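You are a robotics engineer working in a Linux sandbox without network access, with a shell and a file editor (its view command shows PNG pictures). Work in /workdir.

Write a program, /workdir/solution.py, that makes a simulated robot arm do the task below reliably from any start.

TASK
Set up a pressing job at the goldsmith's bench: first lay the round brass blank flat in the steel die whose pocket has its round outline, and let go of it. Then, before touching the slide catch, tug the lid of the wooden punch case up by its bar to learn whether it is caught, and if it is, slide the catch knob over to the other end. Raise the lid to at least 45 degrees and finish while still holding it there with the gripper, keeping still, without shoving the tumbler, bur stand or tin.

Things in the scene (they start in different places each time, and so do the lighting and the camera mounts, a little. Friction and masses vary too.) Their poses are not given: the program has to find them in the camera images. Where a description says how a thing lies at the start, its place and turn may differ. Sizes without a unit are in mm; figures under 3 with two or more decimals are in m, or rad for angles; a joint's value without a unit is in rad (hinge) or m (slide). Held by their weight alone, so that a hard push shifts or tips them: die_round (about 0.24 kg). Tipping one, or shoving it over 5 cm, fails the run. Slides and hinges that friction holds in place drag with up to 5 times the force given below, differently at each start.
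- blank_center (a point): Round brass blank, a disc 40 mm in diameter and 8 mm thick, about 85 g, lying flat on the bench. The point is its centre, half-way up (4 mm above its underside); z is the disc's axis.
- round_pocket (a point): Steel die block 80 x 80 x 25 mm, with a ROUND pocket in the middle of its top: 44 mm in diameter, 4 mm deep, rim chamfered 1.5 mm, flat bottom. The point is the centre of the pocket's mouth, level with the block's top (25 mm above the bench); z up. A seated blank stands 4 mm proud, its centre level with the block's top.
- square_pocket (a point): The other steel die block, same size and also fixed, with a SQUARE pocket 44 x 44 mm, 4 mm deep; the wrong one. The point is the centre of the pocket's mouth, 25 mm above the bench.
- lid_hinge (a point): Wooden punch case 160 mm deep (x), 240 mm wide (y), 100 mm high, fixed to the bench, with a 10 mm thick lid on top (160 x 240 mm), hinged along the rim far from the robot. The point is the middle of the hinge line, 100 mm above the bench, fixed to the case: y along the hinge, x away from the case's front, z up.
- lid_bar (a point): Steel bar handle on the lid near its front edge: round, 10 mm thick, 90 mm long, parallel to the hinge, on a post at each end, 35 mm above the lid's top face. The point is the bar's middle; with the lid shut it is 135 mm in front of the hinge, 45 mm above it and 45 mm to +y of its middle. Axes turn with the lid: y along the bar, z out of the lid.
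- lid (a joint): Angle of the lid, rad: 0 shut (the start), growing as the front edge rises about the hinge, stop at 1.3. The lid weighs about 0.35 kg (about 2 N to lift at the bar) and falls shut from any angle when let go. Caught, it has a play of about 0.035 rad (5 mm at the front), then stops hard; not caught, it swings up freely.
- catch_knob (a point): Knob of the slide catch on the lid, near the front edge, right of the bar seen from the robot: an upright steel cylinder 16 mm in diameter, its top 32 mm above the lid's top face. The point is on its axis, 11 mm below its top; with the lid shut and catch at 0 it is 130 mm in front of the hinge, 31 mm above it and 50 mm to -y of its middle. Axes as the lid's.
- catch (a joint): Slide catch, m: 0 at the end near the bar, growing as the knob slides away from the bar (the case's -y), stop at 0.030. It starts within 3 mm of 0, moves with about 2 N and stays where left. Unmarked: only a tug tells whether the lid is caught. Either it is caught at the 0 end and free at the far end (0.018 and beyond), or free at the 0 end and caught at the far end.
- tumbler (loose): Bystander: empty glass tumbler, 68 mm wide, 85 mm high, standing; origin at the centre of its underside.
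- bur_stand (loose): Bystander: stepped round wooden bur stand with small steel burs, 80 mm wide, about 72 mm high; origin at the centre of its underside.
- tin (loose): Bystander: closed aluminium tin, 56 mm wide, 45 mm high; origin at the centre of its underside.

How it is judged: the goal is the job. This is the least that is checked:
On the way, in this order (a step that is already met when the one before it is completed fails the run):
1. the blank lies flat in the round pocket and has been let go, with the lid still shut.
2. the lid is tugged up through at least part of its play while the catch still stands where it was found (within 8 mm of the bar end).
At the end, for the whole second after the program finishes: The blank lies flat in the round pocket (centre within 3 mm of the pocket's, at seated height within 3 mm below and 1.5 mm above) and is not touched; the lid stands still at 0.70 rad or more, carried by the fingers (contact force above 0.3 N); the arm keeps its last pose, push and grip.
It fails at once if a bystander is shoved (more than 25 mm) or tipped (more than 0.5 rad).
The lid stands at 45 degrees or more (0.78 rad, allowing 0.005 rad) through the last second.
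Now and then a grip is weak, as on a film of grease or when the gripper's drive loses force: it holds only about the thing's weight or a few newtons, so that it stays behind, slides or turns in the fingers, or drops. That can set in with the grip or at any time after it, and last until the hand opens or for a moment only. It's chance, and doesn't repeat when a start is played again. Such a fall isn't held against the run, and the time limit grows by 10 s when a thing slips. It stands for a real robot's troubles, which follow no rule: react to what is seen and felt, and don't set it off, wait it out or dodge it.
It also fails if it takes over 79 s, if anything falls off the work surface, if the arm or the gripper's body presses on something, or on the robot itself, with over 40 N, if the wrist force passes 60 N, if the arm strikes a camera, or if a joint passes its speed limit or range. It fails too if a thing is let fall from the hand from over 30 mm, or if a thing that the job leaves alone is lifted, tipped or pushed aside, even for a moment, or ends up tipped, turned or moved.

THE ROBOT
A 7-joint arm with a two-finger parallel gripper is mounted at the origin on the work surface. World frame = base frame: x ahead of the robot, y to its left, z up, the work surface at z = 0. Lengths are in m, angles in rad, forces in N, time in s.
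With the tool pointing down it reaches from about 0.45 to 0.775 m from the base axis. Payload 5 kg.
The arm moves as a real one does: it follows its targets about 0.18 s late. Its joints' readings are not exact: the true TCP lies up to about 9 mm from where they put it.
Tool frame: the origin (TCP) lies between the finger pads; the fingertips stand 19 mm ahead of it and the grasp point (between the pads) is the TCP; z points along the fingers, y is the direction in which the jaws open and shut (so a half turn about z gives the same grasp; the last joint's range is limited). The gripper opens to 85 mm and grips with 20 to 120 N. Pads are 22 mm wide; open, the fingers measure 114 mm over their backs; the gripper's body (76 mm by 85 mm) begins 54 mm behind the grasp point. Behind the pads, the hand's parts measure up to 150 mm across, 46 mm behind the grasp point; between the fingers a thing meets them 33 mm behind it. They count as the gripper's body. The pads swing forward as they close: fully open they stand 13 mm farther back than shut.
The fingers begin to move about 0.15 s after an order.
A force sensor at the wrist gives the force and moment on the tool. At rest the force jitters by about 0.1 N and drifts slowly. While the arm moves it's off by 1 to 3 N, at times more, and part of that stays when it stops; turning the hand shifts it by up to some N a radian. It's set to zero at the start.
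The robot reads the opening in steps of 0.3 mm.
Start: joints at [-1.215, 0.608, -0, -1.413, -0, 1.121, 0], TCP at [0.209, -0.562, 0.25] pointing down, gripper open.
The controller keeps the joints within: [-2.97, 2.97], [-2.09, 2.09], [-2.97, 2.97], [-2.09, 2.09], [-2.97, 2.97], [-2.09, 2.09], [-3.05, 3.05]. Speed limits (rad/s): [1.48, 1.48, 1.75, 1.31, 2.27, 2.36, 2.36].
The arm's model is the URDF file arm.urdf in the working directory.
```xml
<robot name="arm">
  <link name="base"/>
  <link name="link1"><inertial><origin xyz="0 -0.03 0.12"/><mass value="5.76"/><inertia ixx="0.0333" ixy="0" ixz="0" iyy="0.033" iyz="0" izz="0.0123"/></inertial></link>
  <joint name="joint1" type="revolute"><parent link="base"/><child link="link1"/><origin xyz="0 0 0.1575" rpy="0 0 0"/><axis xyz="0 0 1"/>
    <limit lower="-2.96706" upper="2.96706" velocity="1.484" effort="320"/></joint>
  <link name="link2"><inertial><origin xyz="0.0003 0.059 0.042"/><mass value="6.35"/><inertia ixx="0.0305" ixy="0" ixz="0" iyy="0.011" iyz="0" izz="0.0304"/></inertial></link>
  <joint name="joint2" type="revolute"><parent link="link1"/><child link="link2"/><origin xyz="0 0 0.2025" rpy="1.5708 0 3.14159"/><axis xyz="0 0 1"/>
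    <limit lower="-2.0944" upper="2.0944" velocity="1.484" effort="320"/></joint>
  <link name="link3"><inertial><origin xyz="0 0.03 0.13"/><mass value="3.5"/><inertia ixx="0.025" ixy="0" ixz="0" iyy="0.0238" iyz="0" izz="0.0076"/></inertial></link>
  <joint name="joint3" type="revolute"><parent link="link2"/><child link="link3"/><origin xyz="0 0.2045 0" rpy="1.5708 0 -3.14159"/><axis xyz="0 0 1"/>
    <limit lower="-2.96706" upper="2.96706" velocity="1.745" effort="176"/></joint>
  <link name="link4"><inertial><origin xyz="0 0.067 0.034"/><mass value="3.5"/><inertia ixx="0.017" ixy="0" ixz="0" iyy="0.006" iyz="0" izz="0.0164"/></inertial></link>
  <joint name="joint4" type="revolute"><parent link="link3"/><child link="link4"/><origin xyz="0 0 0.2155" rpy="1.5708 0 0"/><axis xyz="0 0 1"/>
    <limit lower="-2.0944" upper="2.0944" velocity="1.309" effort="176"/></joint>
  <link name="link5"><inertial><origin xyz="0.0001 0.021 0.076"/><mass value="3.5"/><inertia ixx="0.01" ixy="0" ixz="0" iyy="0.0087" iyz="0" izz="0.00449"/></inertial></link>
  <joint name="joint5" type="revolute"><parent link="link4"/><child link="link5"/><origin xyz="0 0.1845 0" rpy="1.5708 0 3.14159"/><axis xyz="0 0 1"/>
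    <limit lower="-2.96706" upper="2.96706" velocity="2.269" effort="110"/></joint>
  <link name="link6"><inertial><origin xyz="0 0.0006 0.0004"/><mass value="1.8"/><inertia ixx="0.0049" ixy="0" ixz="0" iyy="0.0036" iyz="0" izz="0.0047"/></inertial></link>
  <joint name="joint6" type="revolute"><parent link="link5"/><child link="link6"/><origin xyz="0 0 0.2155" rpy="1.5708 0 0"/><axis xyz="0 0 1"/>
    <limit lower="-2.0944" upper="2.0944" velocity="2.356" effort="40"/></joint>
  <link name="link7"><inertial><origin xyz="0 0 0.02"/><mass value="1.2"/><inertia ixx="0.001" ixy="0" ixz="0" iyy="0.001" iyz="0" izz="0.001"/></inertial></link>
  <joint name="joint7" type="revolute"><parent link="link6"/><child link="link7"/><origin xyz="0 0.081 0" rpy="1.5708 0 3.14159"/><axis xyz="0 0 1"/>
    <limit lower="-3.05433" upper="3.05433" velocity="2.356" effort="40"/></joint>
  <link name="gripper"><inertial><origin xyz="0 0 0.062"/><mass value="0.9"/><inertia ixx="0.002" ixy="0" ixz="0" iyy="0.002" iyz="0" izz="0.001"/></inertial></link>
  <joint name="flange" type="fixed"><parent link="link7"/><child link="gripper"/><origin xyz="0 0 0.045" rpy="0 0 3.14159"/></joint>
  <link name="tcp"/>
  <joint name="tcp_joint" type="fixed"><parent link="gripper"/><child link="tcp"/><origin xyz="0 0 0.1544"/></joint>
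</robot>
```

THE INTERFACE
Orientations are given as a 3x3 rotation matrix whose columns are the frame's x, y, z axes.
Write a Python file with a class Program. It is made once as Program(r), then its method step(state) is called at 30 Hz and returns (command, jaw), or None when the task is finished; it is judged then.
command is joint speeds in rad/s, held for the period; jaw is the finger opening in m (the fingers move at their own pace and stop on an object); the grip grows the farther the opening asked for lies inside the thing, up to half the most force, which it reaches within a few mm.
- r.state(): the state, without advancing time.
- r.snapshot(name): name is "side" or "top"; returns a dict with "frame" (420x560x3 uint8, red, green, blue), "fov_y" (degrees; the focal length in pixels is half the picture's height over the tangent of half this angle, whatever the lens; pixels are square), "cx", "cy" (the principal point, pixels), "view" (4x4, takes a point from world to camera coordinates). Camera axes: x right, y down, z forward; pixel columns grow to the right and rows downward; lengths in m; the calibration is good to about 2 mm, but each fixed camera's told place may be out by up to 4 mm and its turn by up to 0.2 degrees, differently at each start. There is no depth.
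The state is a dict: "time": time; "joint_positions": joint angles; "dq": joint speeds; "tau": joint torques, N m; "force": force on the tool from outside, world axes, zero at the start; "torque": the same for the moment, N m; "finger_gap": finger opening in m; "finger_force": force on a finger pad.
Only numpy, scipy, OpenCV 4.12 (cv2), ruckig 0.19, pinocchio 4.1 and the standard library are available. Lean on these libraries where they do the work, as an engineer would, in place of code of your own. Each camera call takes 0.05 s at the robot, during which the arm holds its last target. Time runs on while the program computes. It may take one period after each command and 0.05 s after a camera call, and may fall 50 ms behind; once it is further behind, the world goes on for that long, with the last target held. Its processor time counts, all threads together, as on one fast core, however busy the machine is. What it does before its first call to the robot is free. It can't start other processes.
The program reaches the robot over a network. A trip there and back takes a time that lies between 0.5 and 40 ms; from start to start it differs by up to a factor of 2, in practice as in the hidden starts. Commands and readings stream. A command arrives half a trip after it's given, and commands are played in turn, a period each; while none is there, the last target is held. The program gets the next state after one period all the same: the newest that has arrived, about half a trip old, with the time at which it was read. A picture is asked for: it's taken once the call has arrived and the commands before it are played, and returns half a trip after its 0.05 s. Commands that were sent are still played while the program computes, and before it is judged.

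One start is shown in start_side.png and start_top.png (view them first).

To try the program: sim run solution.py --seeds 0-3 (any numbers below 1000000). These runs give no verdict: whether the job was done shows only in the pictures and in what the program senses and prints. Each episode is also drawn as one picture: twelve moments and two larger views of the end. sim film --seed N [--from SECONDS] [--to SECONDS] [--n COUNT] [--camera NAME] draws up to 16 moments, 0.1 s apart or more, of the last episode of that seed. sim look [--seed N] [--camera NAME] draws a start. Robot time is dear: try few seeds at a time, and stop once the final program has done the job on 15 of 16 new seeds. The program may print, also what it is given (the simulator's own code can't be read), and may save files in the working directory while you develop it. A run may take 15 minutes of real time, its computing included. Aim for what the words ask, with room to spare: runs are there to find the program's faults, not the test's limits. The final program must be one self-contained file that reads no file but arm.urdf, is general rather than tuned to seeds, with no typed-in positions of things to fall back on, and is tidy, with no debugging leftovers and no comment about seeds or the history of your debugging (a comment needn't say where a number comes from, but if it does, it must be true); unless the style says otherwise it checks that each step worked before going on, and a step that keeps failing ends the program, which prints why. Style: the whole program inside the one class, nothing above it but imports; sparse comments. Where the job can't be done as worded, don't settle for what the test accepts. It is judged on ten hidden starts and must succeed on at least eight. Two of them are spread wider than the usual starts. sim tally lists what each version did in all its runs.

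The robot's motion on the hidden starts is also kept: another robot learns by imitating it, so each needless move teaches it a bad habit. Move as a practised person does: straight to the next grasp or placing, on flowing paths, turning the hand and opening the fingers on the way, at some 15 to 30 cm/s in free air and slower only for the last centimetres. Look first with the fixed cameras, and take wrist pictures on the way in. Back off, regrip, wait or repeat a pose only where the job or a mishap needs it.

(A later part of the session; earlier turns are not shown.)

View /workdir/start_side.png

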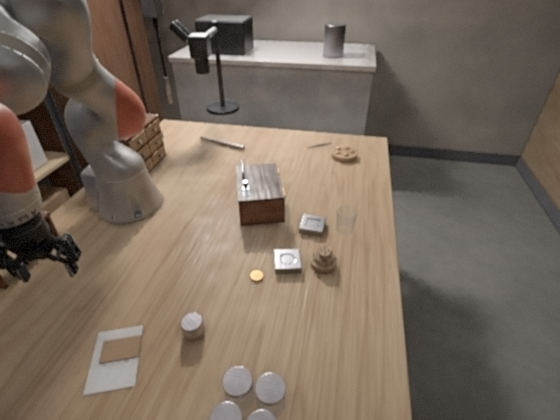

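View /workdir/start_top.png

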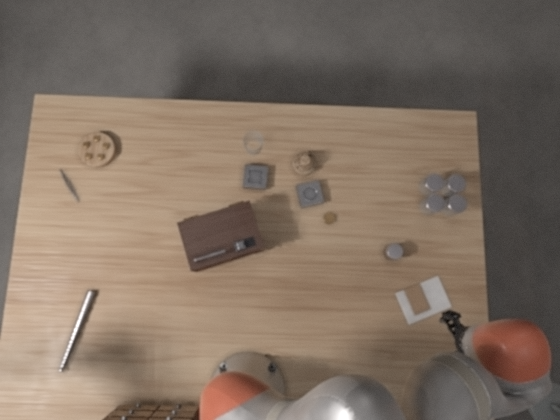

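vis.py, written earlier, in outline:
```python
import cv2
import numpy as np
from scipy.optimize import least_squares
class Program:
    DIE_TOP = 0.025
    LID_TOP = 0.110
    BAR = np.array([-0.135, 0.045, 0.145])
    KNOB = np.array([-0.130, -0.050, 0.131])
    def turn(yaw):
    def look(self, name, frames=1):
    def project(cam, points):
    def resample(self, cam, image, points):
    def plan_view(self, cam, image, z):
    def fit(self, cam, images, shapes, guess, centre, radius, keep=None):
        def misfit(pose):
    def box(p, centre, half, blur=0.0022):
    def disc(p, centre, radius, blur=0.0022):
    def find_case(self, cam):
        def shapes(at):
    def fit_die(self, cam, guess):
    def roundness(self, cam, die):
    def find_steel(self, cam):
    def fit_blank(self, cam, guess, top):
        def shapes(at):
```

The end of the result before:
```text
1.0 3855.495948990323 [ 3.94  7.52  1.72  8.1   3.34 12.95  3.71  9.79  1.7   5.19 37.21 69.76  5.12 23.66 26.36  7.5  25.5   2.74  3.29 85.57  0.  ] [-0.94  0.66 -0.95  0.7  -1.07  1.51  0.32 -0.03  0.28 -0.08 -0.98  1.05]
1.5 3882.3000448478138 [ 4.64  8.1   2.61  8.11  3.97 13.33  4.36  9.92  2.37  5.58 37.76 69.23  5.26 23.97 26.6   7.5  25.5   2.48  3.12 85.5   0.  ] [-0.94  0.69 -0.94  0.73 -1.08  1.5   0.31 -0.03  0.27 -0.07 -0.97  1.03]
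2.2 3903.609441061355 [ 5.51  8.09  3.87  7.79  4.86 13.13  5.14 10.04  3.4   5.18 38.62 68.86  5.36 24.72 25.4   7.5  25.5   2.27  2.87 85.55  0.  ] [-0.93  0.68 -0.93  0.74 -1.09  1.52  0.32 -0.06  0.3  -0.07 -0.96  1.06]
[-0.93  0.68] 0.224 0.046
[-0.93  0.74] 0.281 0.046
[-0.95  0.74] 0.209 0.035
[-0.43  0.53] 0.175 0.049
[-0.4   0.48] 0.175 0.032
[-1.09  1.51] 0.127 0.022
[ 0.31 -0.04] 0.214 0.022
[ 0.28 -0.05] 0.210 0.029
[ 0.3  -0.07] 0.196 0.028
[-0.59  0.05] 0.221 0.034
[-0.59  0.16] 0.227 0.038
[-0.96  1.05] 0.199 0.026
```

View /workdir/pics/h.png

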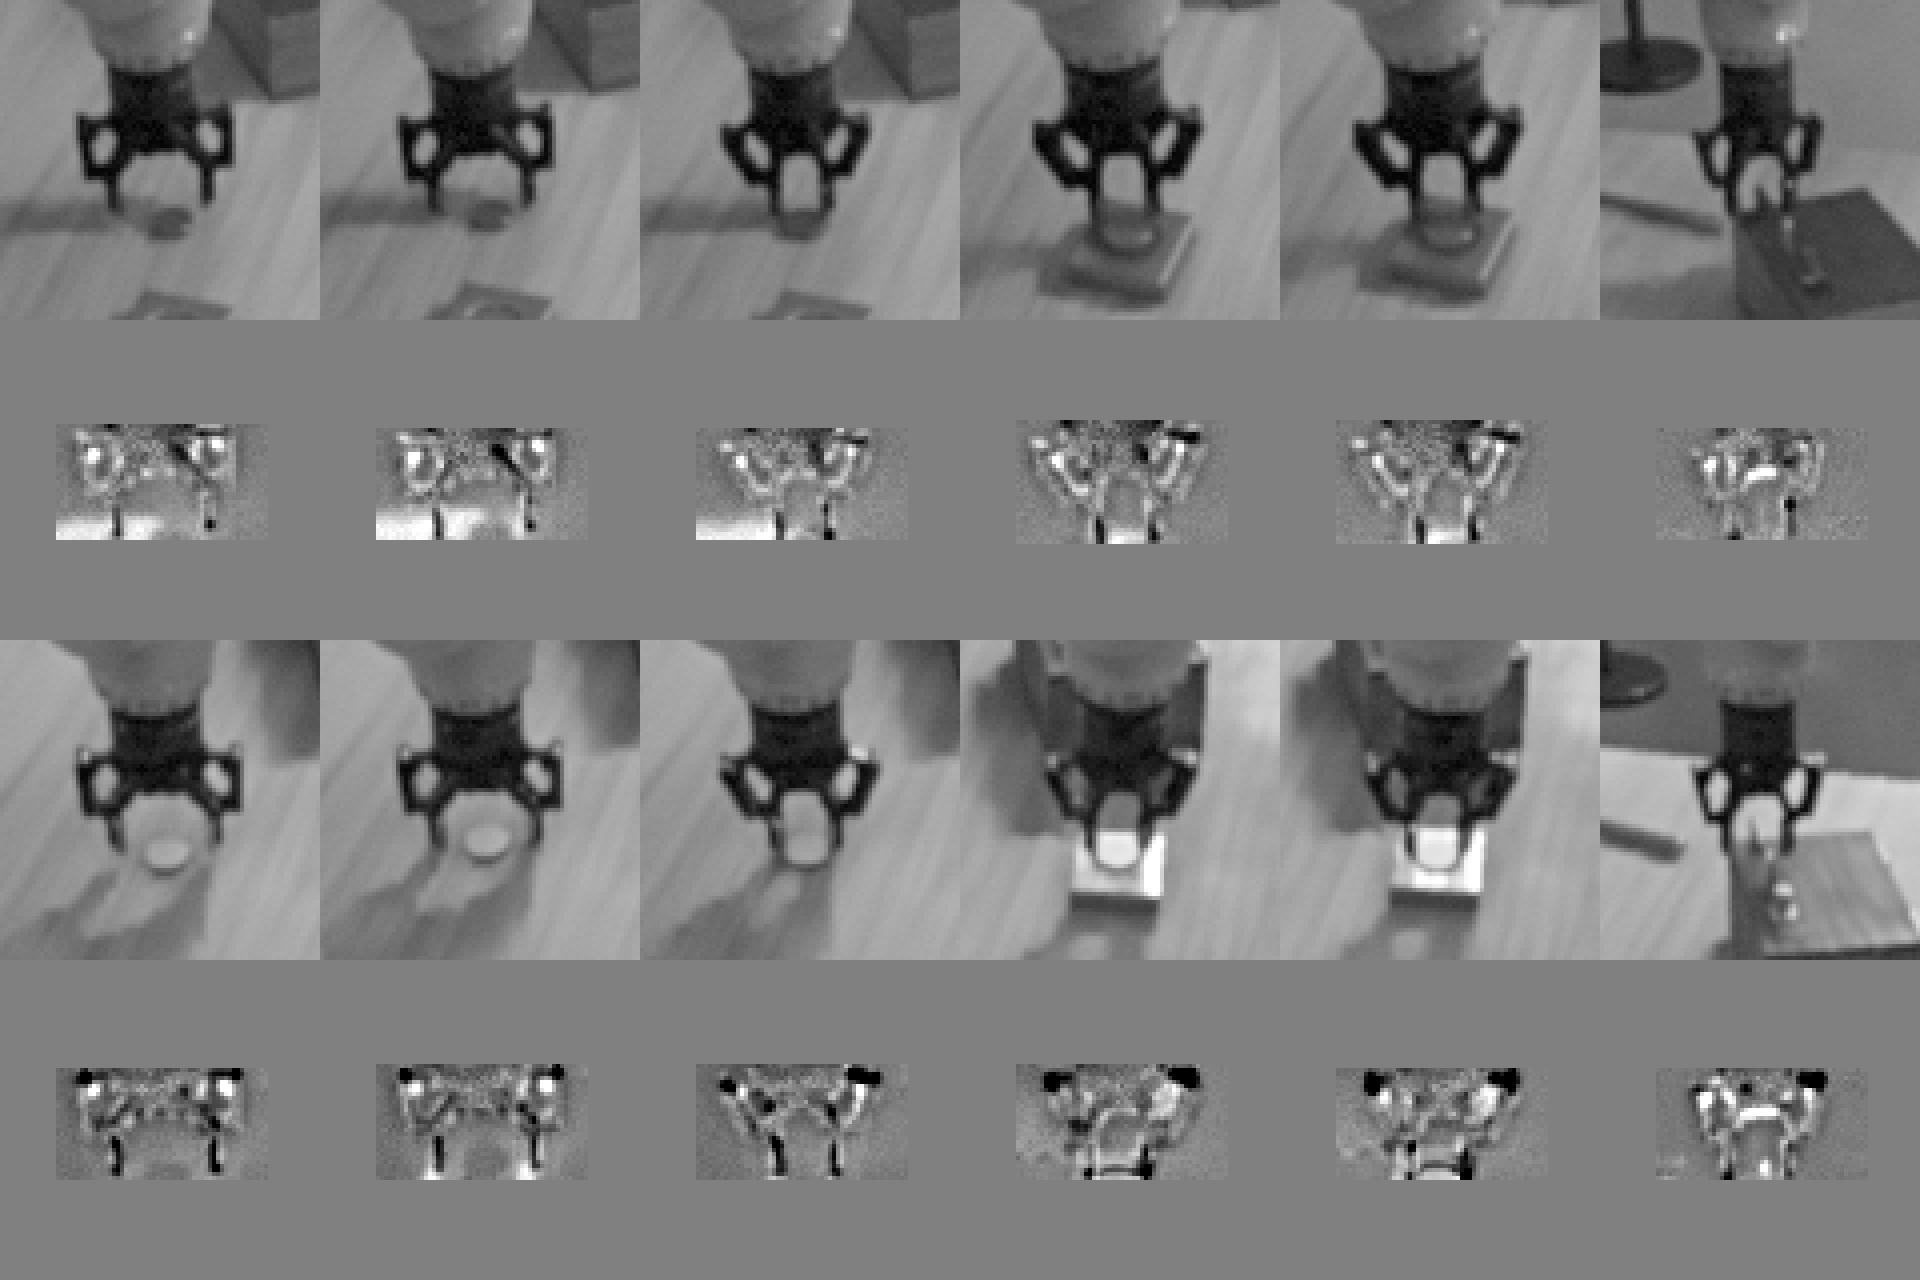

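```bash
cd /workdir; cat > reg.py <<'E'
import numpy as np
np.set_printoptions(precision=2,suppress=True)
r=np.load('rec.npy');S=(r[:,:1]==np.arange(24)).astype(float)
A=np.c_[r[:,1]-.55,r[:,2]+.15,r[:,5],S];c,*_=np.linalg.lstsq(A,r[:,3:5]*1e3,rcond=None)
print(c[:3],c[3:].mean(0),c[3:].std(0),(A@c-r[:,3:5]*1e3).std(0)*np.sqrt(72/45))
b=r[r[:,5]==1];print(np.sort(np.hypot(b[:,1],b[:,2])))
E
python reg.py; cat > tb.py <<'E'
import pickle,time,cv2,numpy as np
from vis import Program
class R:
    def __init__(s,k): s.d=pickle.load(open(f'data/{k}.pkl','rb'));s.i=0
    def snapshot(s,n): s.i+=1;return s.d[n][s.i%3]
ims=[]
for k in range(24):
    p=Program();p.r=R(k);top=p.look('top',2);t=time.process_time()
    c=p.find_case(top);dies,o=p.find_steel(top);b=p.find_blank(top);t=time.process_time()
    plan,xy=p.plan_view(top,top['light'],0.05)
    g=cv2.GaussianBlur(plan,None,1.0)
    rid=np.abs(cv2.Sobel(g,-1,0,1))/8
    e=np.minimum(rid,0.012)
    known=np.zeros(e.shape,bool)
    loc=(xy-c[:2])@p.turn(c[2])[:2,:2];known|=(abs(loc[...,0]+.08)<.105)&(abs(loc[...,1])<.145)
    for d in dies: known|=np.abs((xy-d[:2])@p.turn(d[2])[:2,:2]).max(2)<.052
    for d in o: known|=np.linalg.norm(xy-d,axis=2)<.04
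    known|=np.linalg.norm(xy-b,axis=2)<.033
    e[known]=0
    r=np.hypot(*np.mgrid[-17:18,-17:18])*.0025;K=(r<.04)*1.;s=cv2.filter2D(e,-1,K/K.sum())
    s[np.linalg.norm(xy,axis=2)>.88]=0;s[known]=0
    im=cv2.cvtColor((plan*150+128).clip(0,255).astype(np.uint8),cv2.COLOR_GRAY2BGR);v=[]
    for i in range(5):
        j=np.unravel_index(s.argmax(),s.shape);v.append(s[j]*1e3)
        if s[j]>.0035: cv2.circle(im,(int(j[1]),int(j[0])),16,(0,0,255))
        s[np.linalg.norm(xy-xy[j],axis=2)<.085]=0
    print(k,np.round(v,1),'%.3f'%(time.process_time()-t),len(o));ims.append(im[::-1,::-1])
cv2.imwrite('pics/b.png',np.vstack([np.hstack(ims[i:i+4]) for i in range(0,24,4)]))
E
python tb.py
```

View /workdir/pics/b.png

```text
[[-2.14  2.31]
 [-0.09 -2.22]
 [-1.7   1.41]] [ 1.   -2.18] [3.67 4.46] [1.11 1.06]
[0.42 0.44 0.44 0.45 0.46 0.46 0.47 0.48 0.51 0.52 0.54 0.54 0.54 0.55
 0.55 0.56 0.56 0.56 0.56 0.56 0.56 0.62 0.63 0.64]
0 [11.6 10.5 10.3  9.8  9.7] 0.187 3
1 [11.9 11.1 10.9  9.6  9.5] 0.156 4
2 [11.3 10.6 10.5 10.3  9.7] 0.138 1
3 [11.4 10.8 10.7 10.5  9.6] 0.187 3
4 [11.5 10.8 10.1 10.   9.9] 0.148 3
5 [11.5 11.1 10.6 10.  10. ] 0.137 1
6 [11.6  9.9  9.9  9.8  9.8] 0.166 4
7 [11.5 10.6 10.4 10.   9.5] 0.173 1
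8 [11.5 10.5 10.2 10.1 10. ] 0.173 1
9 [11.5 10.6 10.1 10.1  9.7] 0.200 3
10 [11.7 10.2 10.2 10.2 10. ] 0.168 1
11 [11.5 10.7 10.3 10.1  9.6] 0.178 3
12 [11.7 11.2 10.6  9.7  9.7] 0.154 1
13 [11.3 10.8 10.3 10.3 10. ] 0.157 1
14 [11.7 11.1 10.4  9.9  9.6] 0.180 1
15 [11.5 10.5 10.3 10.2  9.8] 0.165 3
16 [11.6 11.  10.7 10.7  9.9] 0.188 3
17 [11.1 10.2 10.1  9.5  9.2] 0.148 1
18 [11.6 11.  10.7 10.1  9.9] 0.148 1
19 [11.5 10.3  9.9  9.6  9.6] 0.148 1
20 [11.3 10.8 10.5 10.2 10.2] 0.162 3
21 [11.7 10.3 10.   9.7  9.4] 0.177 3
22 [11.6 10.2 10.   9.6  9.4] 0.135 1
23 [11.4 10.3 10.3  9.7  9.2] 0.152 1
```

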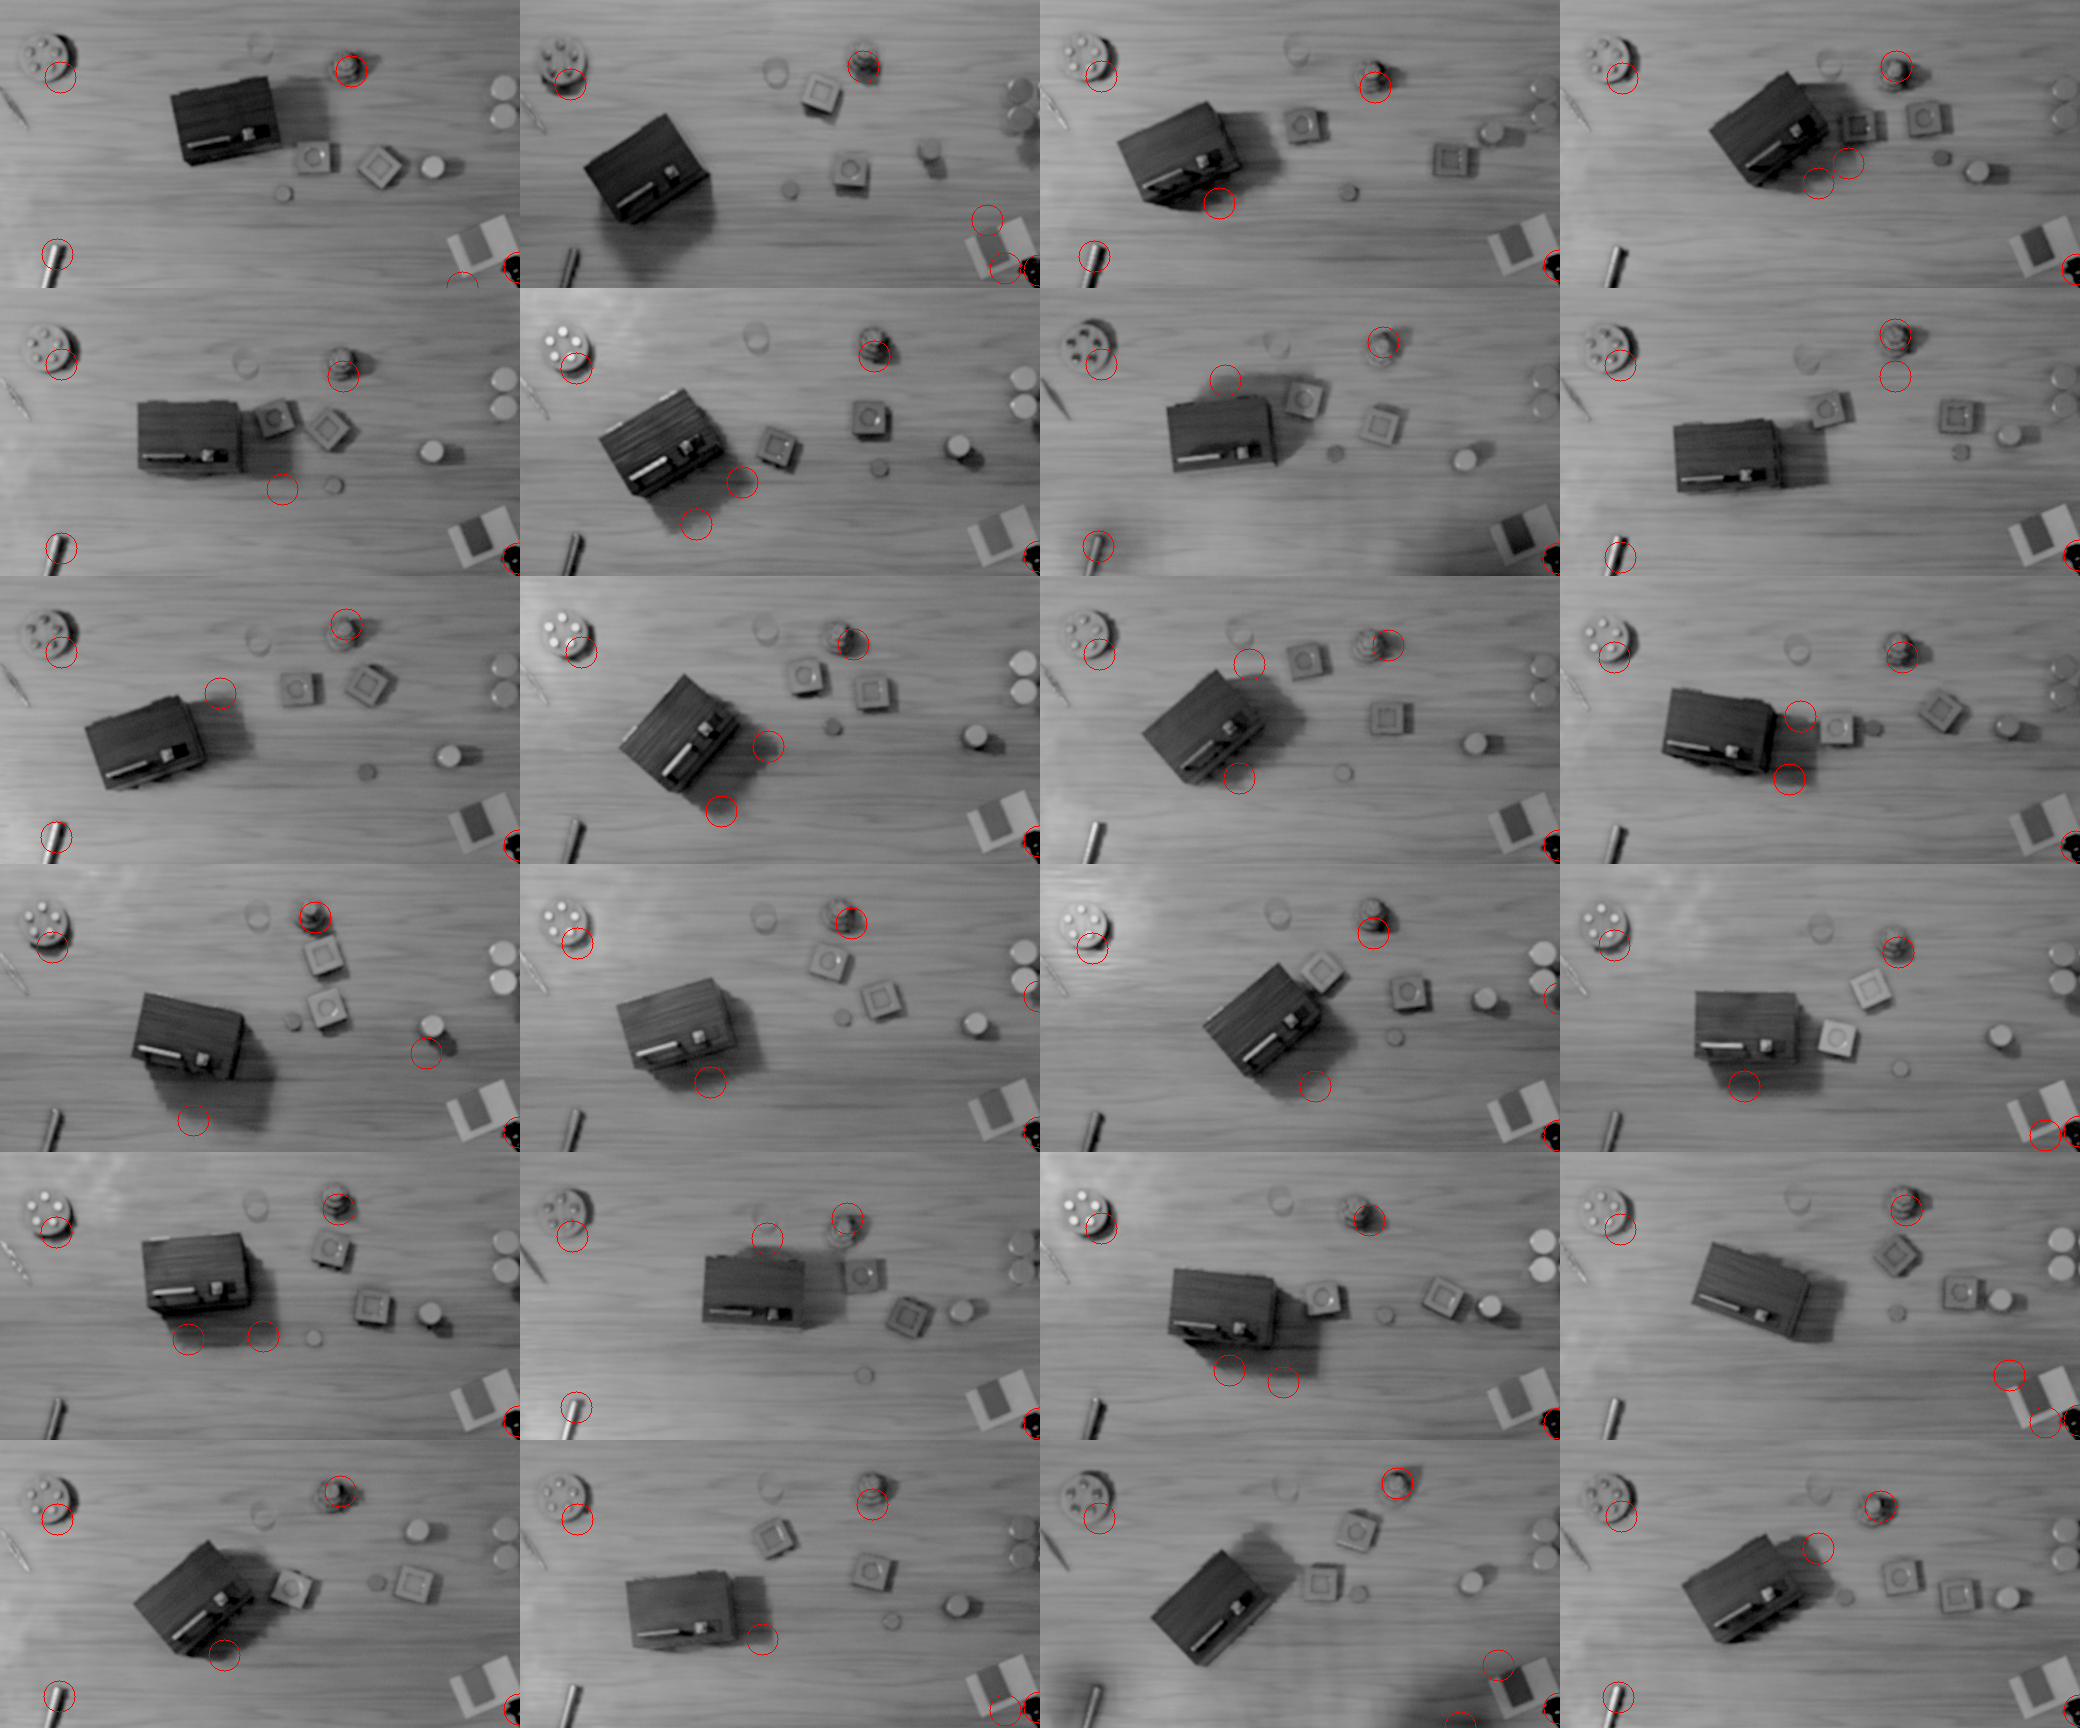

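```bash
cd /workdir; python - <<'E'
t=open('tb.py').read()
t=t.replace("""    rid=np.abs(cv2.Sobel(g,-1,0,1))/8
    e=np.minimum(rid,0.012)
""","""    gx,gy=np.gradient(g);w=1/(gx*gx+gy*gy+0.008**2)
    e=(gx*gx-gy*gy)*w;e2=2*gx*gy*w
""")
t=t.replace("e[known]=0","e[known]=0;e2[known]=0")
t=t.replace("r=np.hypot(*np.mgrid[-17:18,-17:18])*.0025;K=(r<.04)*1.;s=cv2.filter2D(e,-1,K/K.sum())","i,j=np.mgrid[-17:18,-17:18];r=np.hypot(i,j)*.0025;a=2*np.arctan2(j,i);K=((r<.042)&(r>.022))*1.;K/=K.sum();s=cv2.filter2D(e,-1,K*np.cos(a))+cv2.filter2D(e2,-1,K*np.sin(a))")
t=t.replace("s[j]>.0035","s[j]>.17").replace("xy,axis=2)>.88]","xy,axis=2)>.88]")
open('tb.py','w').write(t)
E
python tb.py
```

View /workdir/pics/b.png

```text
0 [463.2 421.3 324.6 260.9 250.5] 0.186 3
1 [596.7 550.2 454.2 351.5 313.3] 0.186 4
2 [467.1 385.5 298.3 269.3 265.2] 0.167 1
3 [465.4 415.2 397.1 385.8 282.4] 0.177 3
4 [487.5 455.4 389.1 363.3 351.9] 0.189 3
5 [602.6 481.4 435.8 402.9 390.6] 0.172 1
6 [466.7 421.4 397.3 313.1 265.5] 0.210 4
7 [468.7 433.6 379.8 332.1 303.4] 0.207 1
8 [498.9 463.8 349.5 336.6 324.4] 0.181 1
9 [446.9 446.7 364.  309.9 293.3] 0.232 3
10 [469.6 431.  371.4 369.9 330.1] 0.193 1
11 [485.6 469.1 438.3 287.5 255.9] 0.193 3
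12 [688.1 469.1 450.6 344.8 309.1] 0.187 1
13 [708.9 450.9 441.3 397.7 310.3] 0.183 1
14 [598.4 473.2 460.6 419.2 331.9] 0.164 1
15 [478.8 466.9 421.6 363.4 283. ] 0.168 3
16 [485.1 482.3 450.5 340.6 298.9] 0.213 3
17 [474.9 366.7 318.  304.8 265. ] 0.193 1
18 [660.8 568.8 475.3 416.3 386.3] 0.169 1
19 [695.7 505.2 439.7 379.8 355. ] 0.166 1
20 [461.1 388.3 387.2 325.4 295.3] 0.170 3
21 [479.8 466.7 324.7 321.8 264.2] 0.192 3
22 [491.8 471.2 457.5 346.7 249.2] 0.188 1
23 [547.2 465.3 403.5 324.  293.8] 0.203 1
```

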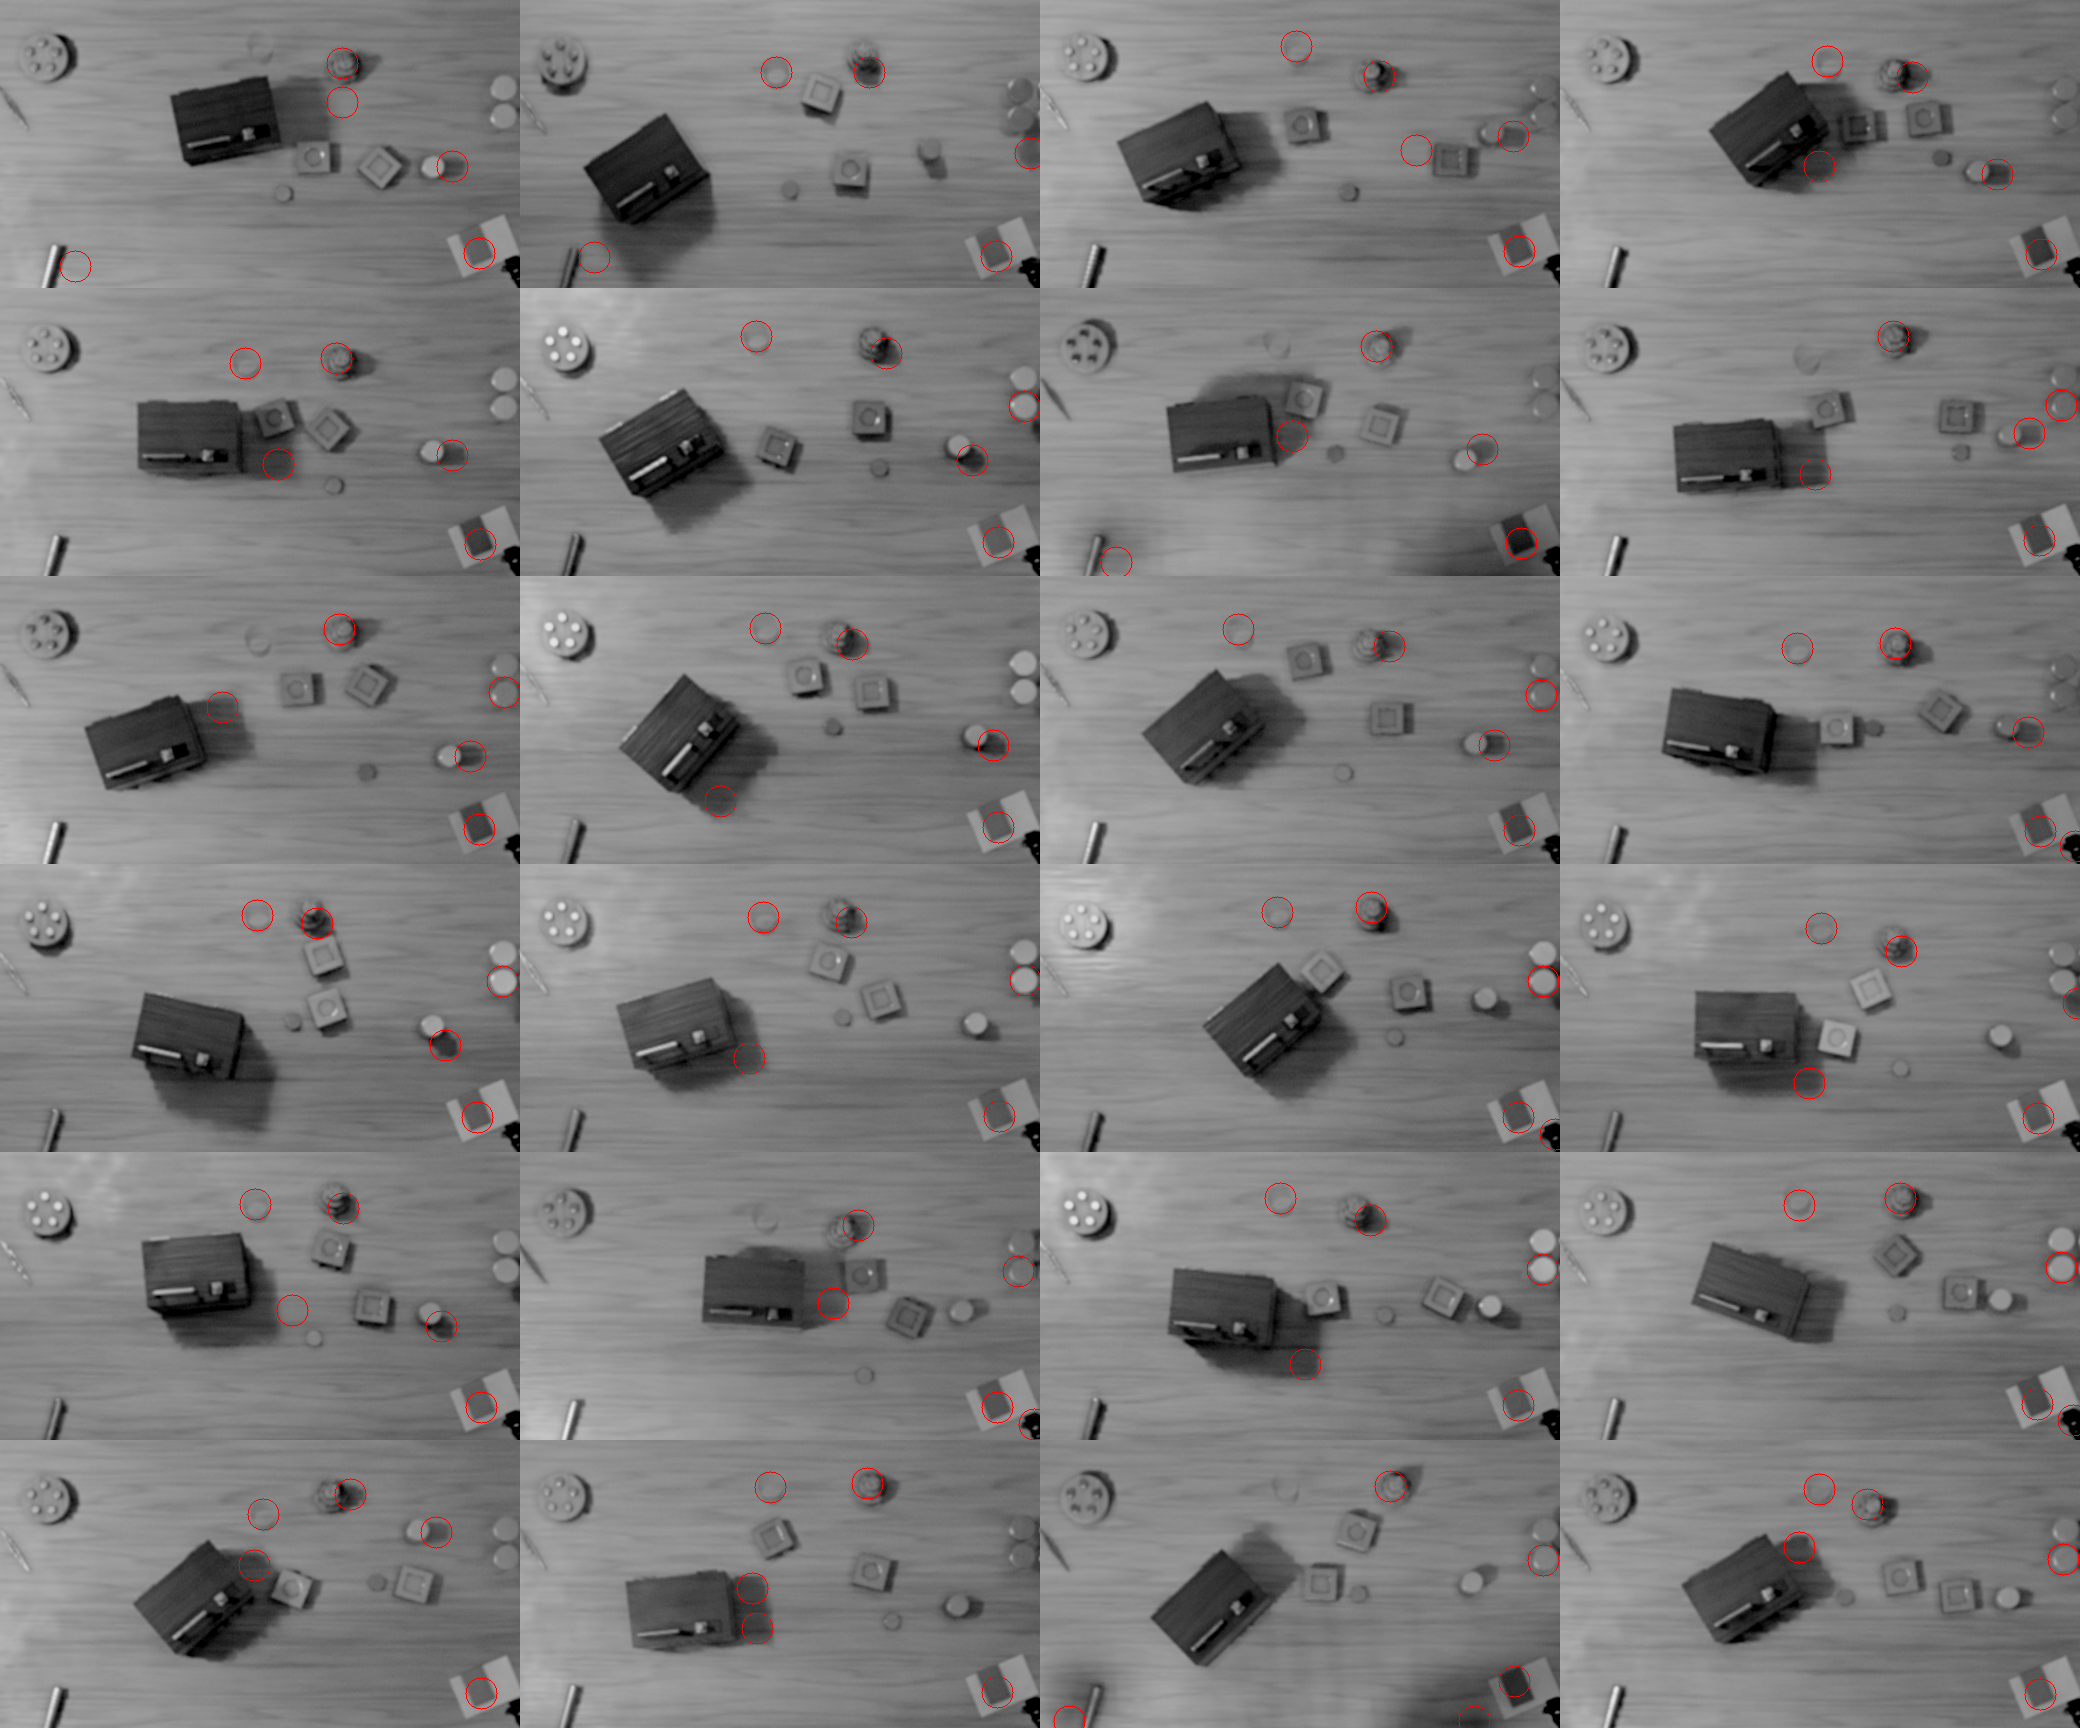

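```bash
cd /workdir; cat > tb.py <<'E'
import pickle,time,cv2,numpy as np
from vis import Program
class R:
    def __init__(s,k): s.d=pickle.load(open(f'data/{k}.pkl','rb'));s.i=0
    def snapshot(s,n): s.i+=1;return s.d[n][s.i%3]
ims=[]
for k in range(24):
    p=Program();p.r=R(k);top=p.look('top',2)
    c=p.find_case(top);dies,o=p.find_steel(top);b=p.find_blank(top);t=time.process_time()
    plan,xy=p.plan_view(top,top['light'],0.04);ch,_=p.plan_view(top,top['red']+top['yellow'],0.04)
    loc=(xy-c[:2])@p.turn(c[2])[:2,:2];known=(abs(loc[...,0]+.08)<.11)&(abs(loc[...,1])<.15)
    known|=cv2.dilate((ch<-.17).astype(np.uint8),np.ones((11,11)))>0
    known|=np.linalg.norm(xy-b,axis=2)<.033
    far=np.linalg.norm(xy,axis=2)
    ok=~known&(far<.88)&(far>.4)&(abs(xy[...,1])<.48)
    e=np.sqrt(np.maximum(cv2.cornerMinEigenVal(plan,5),0))*~known
    s1=cv2.GaussianBlur(e,None,8)*ok
    ch=ch*~known
    g=cv2.GaussianBlur(ch,None,6)
    s2=(np.minimum(np.roll(g,22,1),np.roll(g,-22,1))-g)
    s2=np.minimum(s2,cv2.GaussianBlur(ch,None,25)-g)*ok
    im=cv2.cvtColor((plan*150+128).clip(0,255).astype(np.uint8),cv2.COLOR_GRAY2BGR);v=[]
    for s,col in((s1,(0,0,255)),(s2,(255,0,0))):
      for i in range(2):
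        j=np.unravel_index(s.argmax(),s.shape);v.append(s[j]*1e3)
        if i==0: cv2.circle(im,(int(j[1]),int(j[0])),16,col,2)
        s[np.linalg.norm(xy-xy[j],axis=2)<.085]=0
    print(k,np.round(v,1),'%.3f'%(time.process_time()-t),len(o));ims.append(im[::-1,::-1])
cv2.imwrite('pics/b.png',cv2.resize(np.vstack([np.hstack(ims[i:i+4]) for i in range(0,24,4)]),None,fx=.7,fy=.7,interpolation=cv2.INTER_AREA))
E
python tb.py
```

View /workdir/pics/b.png

```text
0 [40.7 20.4 56.4 30. ] 0.128 3
1 [37.1 19.5 17.3 13.7] 0.114 4
2 [41.4 26.  40.5 19.4] 0.107 1
3 [42.7 30.7 40.6 20.6] 0.105 3
4 [39.2 29.1 50.3 21.1] 0.111 3
5 [45.  25.7 28.2 20. ] 0.106 1
6 [26.6 18.3 58.1 12.8] 0.105 4
7 [41.9 25.4 47.7 17.6] 0.117 1
8 [31.3 23.4 53.3 16.7] 0.113 1
9 [38.2 21.5 35.4 30.2] 0.117 3
10 [34.4 23.7 38.4 24.8] 0.132 1
11 [37.6 26.6 28.9 21.9] 0.115 3
12 [45.3 29.8 32.5 12.8] 0.127 1
13 [34.5 20.6 33.2 29.4] 0.122 1
14 [40.4 29.5 45.2 33.6] 0.117 1
15 [35.9 19.1 31.8 22.2] 0.127 3
16 [44.4 35.2 43.1 28.9] 0.119 3
17 [33.1 18.4 54.4 23. ] 0.107 1
18 [40.7 25.8 35.3 31.5] 0.113 1
19 [35.1 18.7 45.9 21.1] 0.103 1
20 [42.2 30.7 56.4 18.9] 0.108 3
21 [33.2 22.1 45.3 24. ] 0.120 3
22 [31.1 14.7 55.7 16.5] 0.120 1
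23 [39.8 25.4 56.1 17.4] 0.102 1
```

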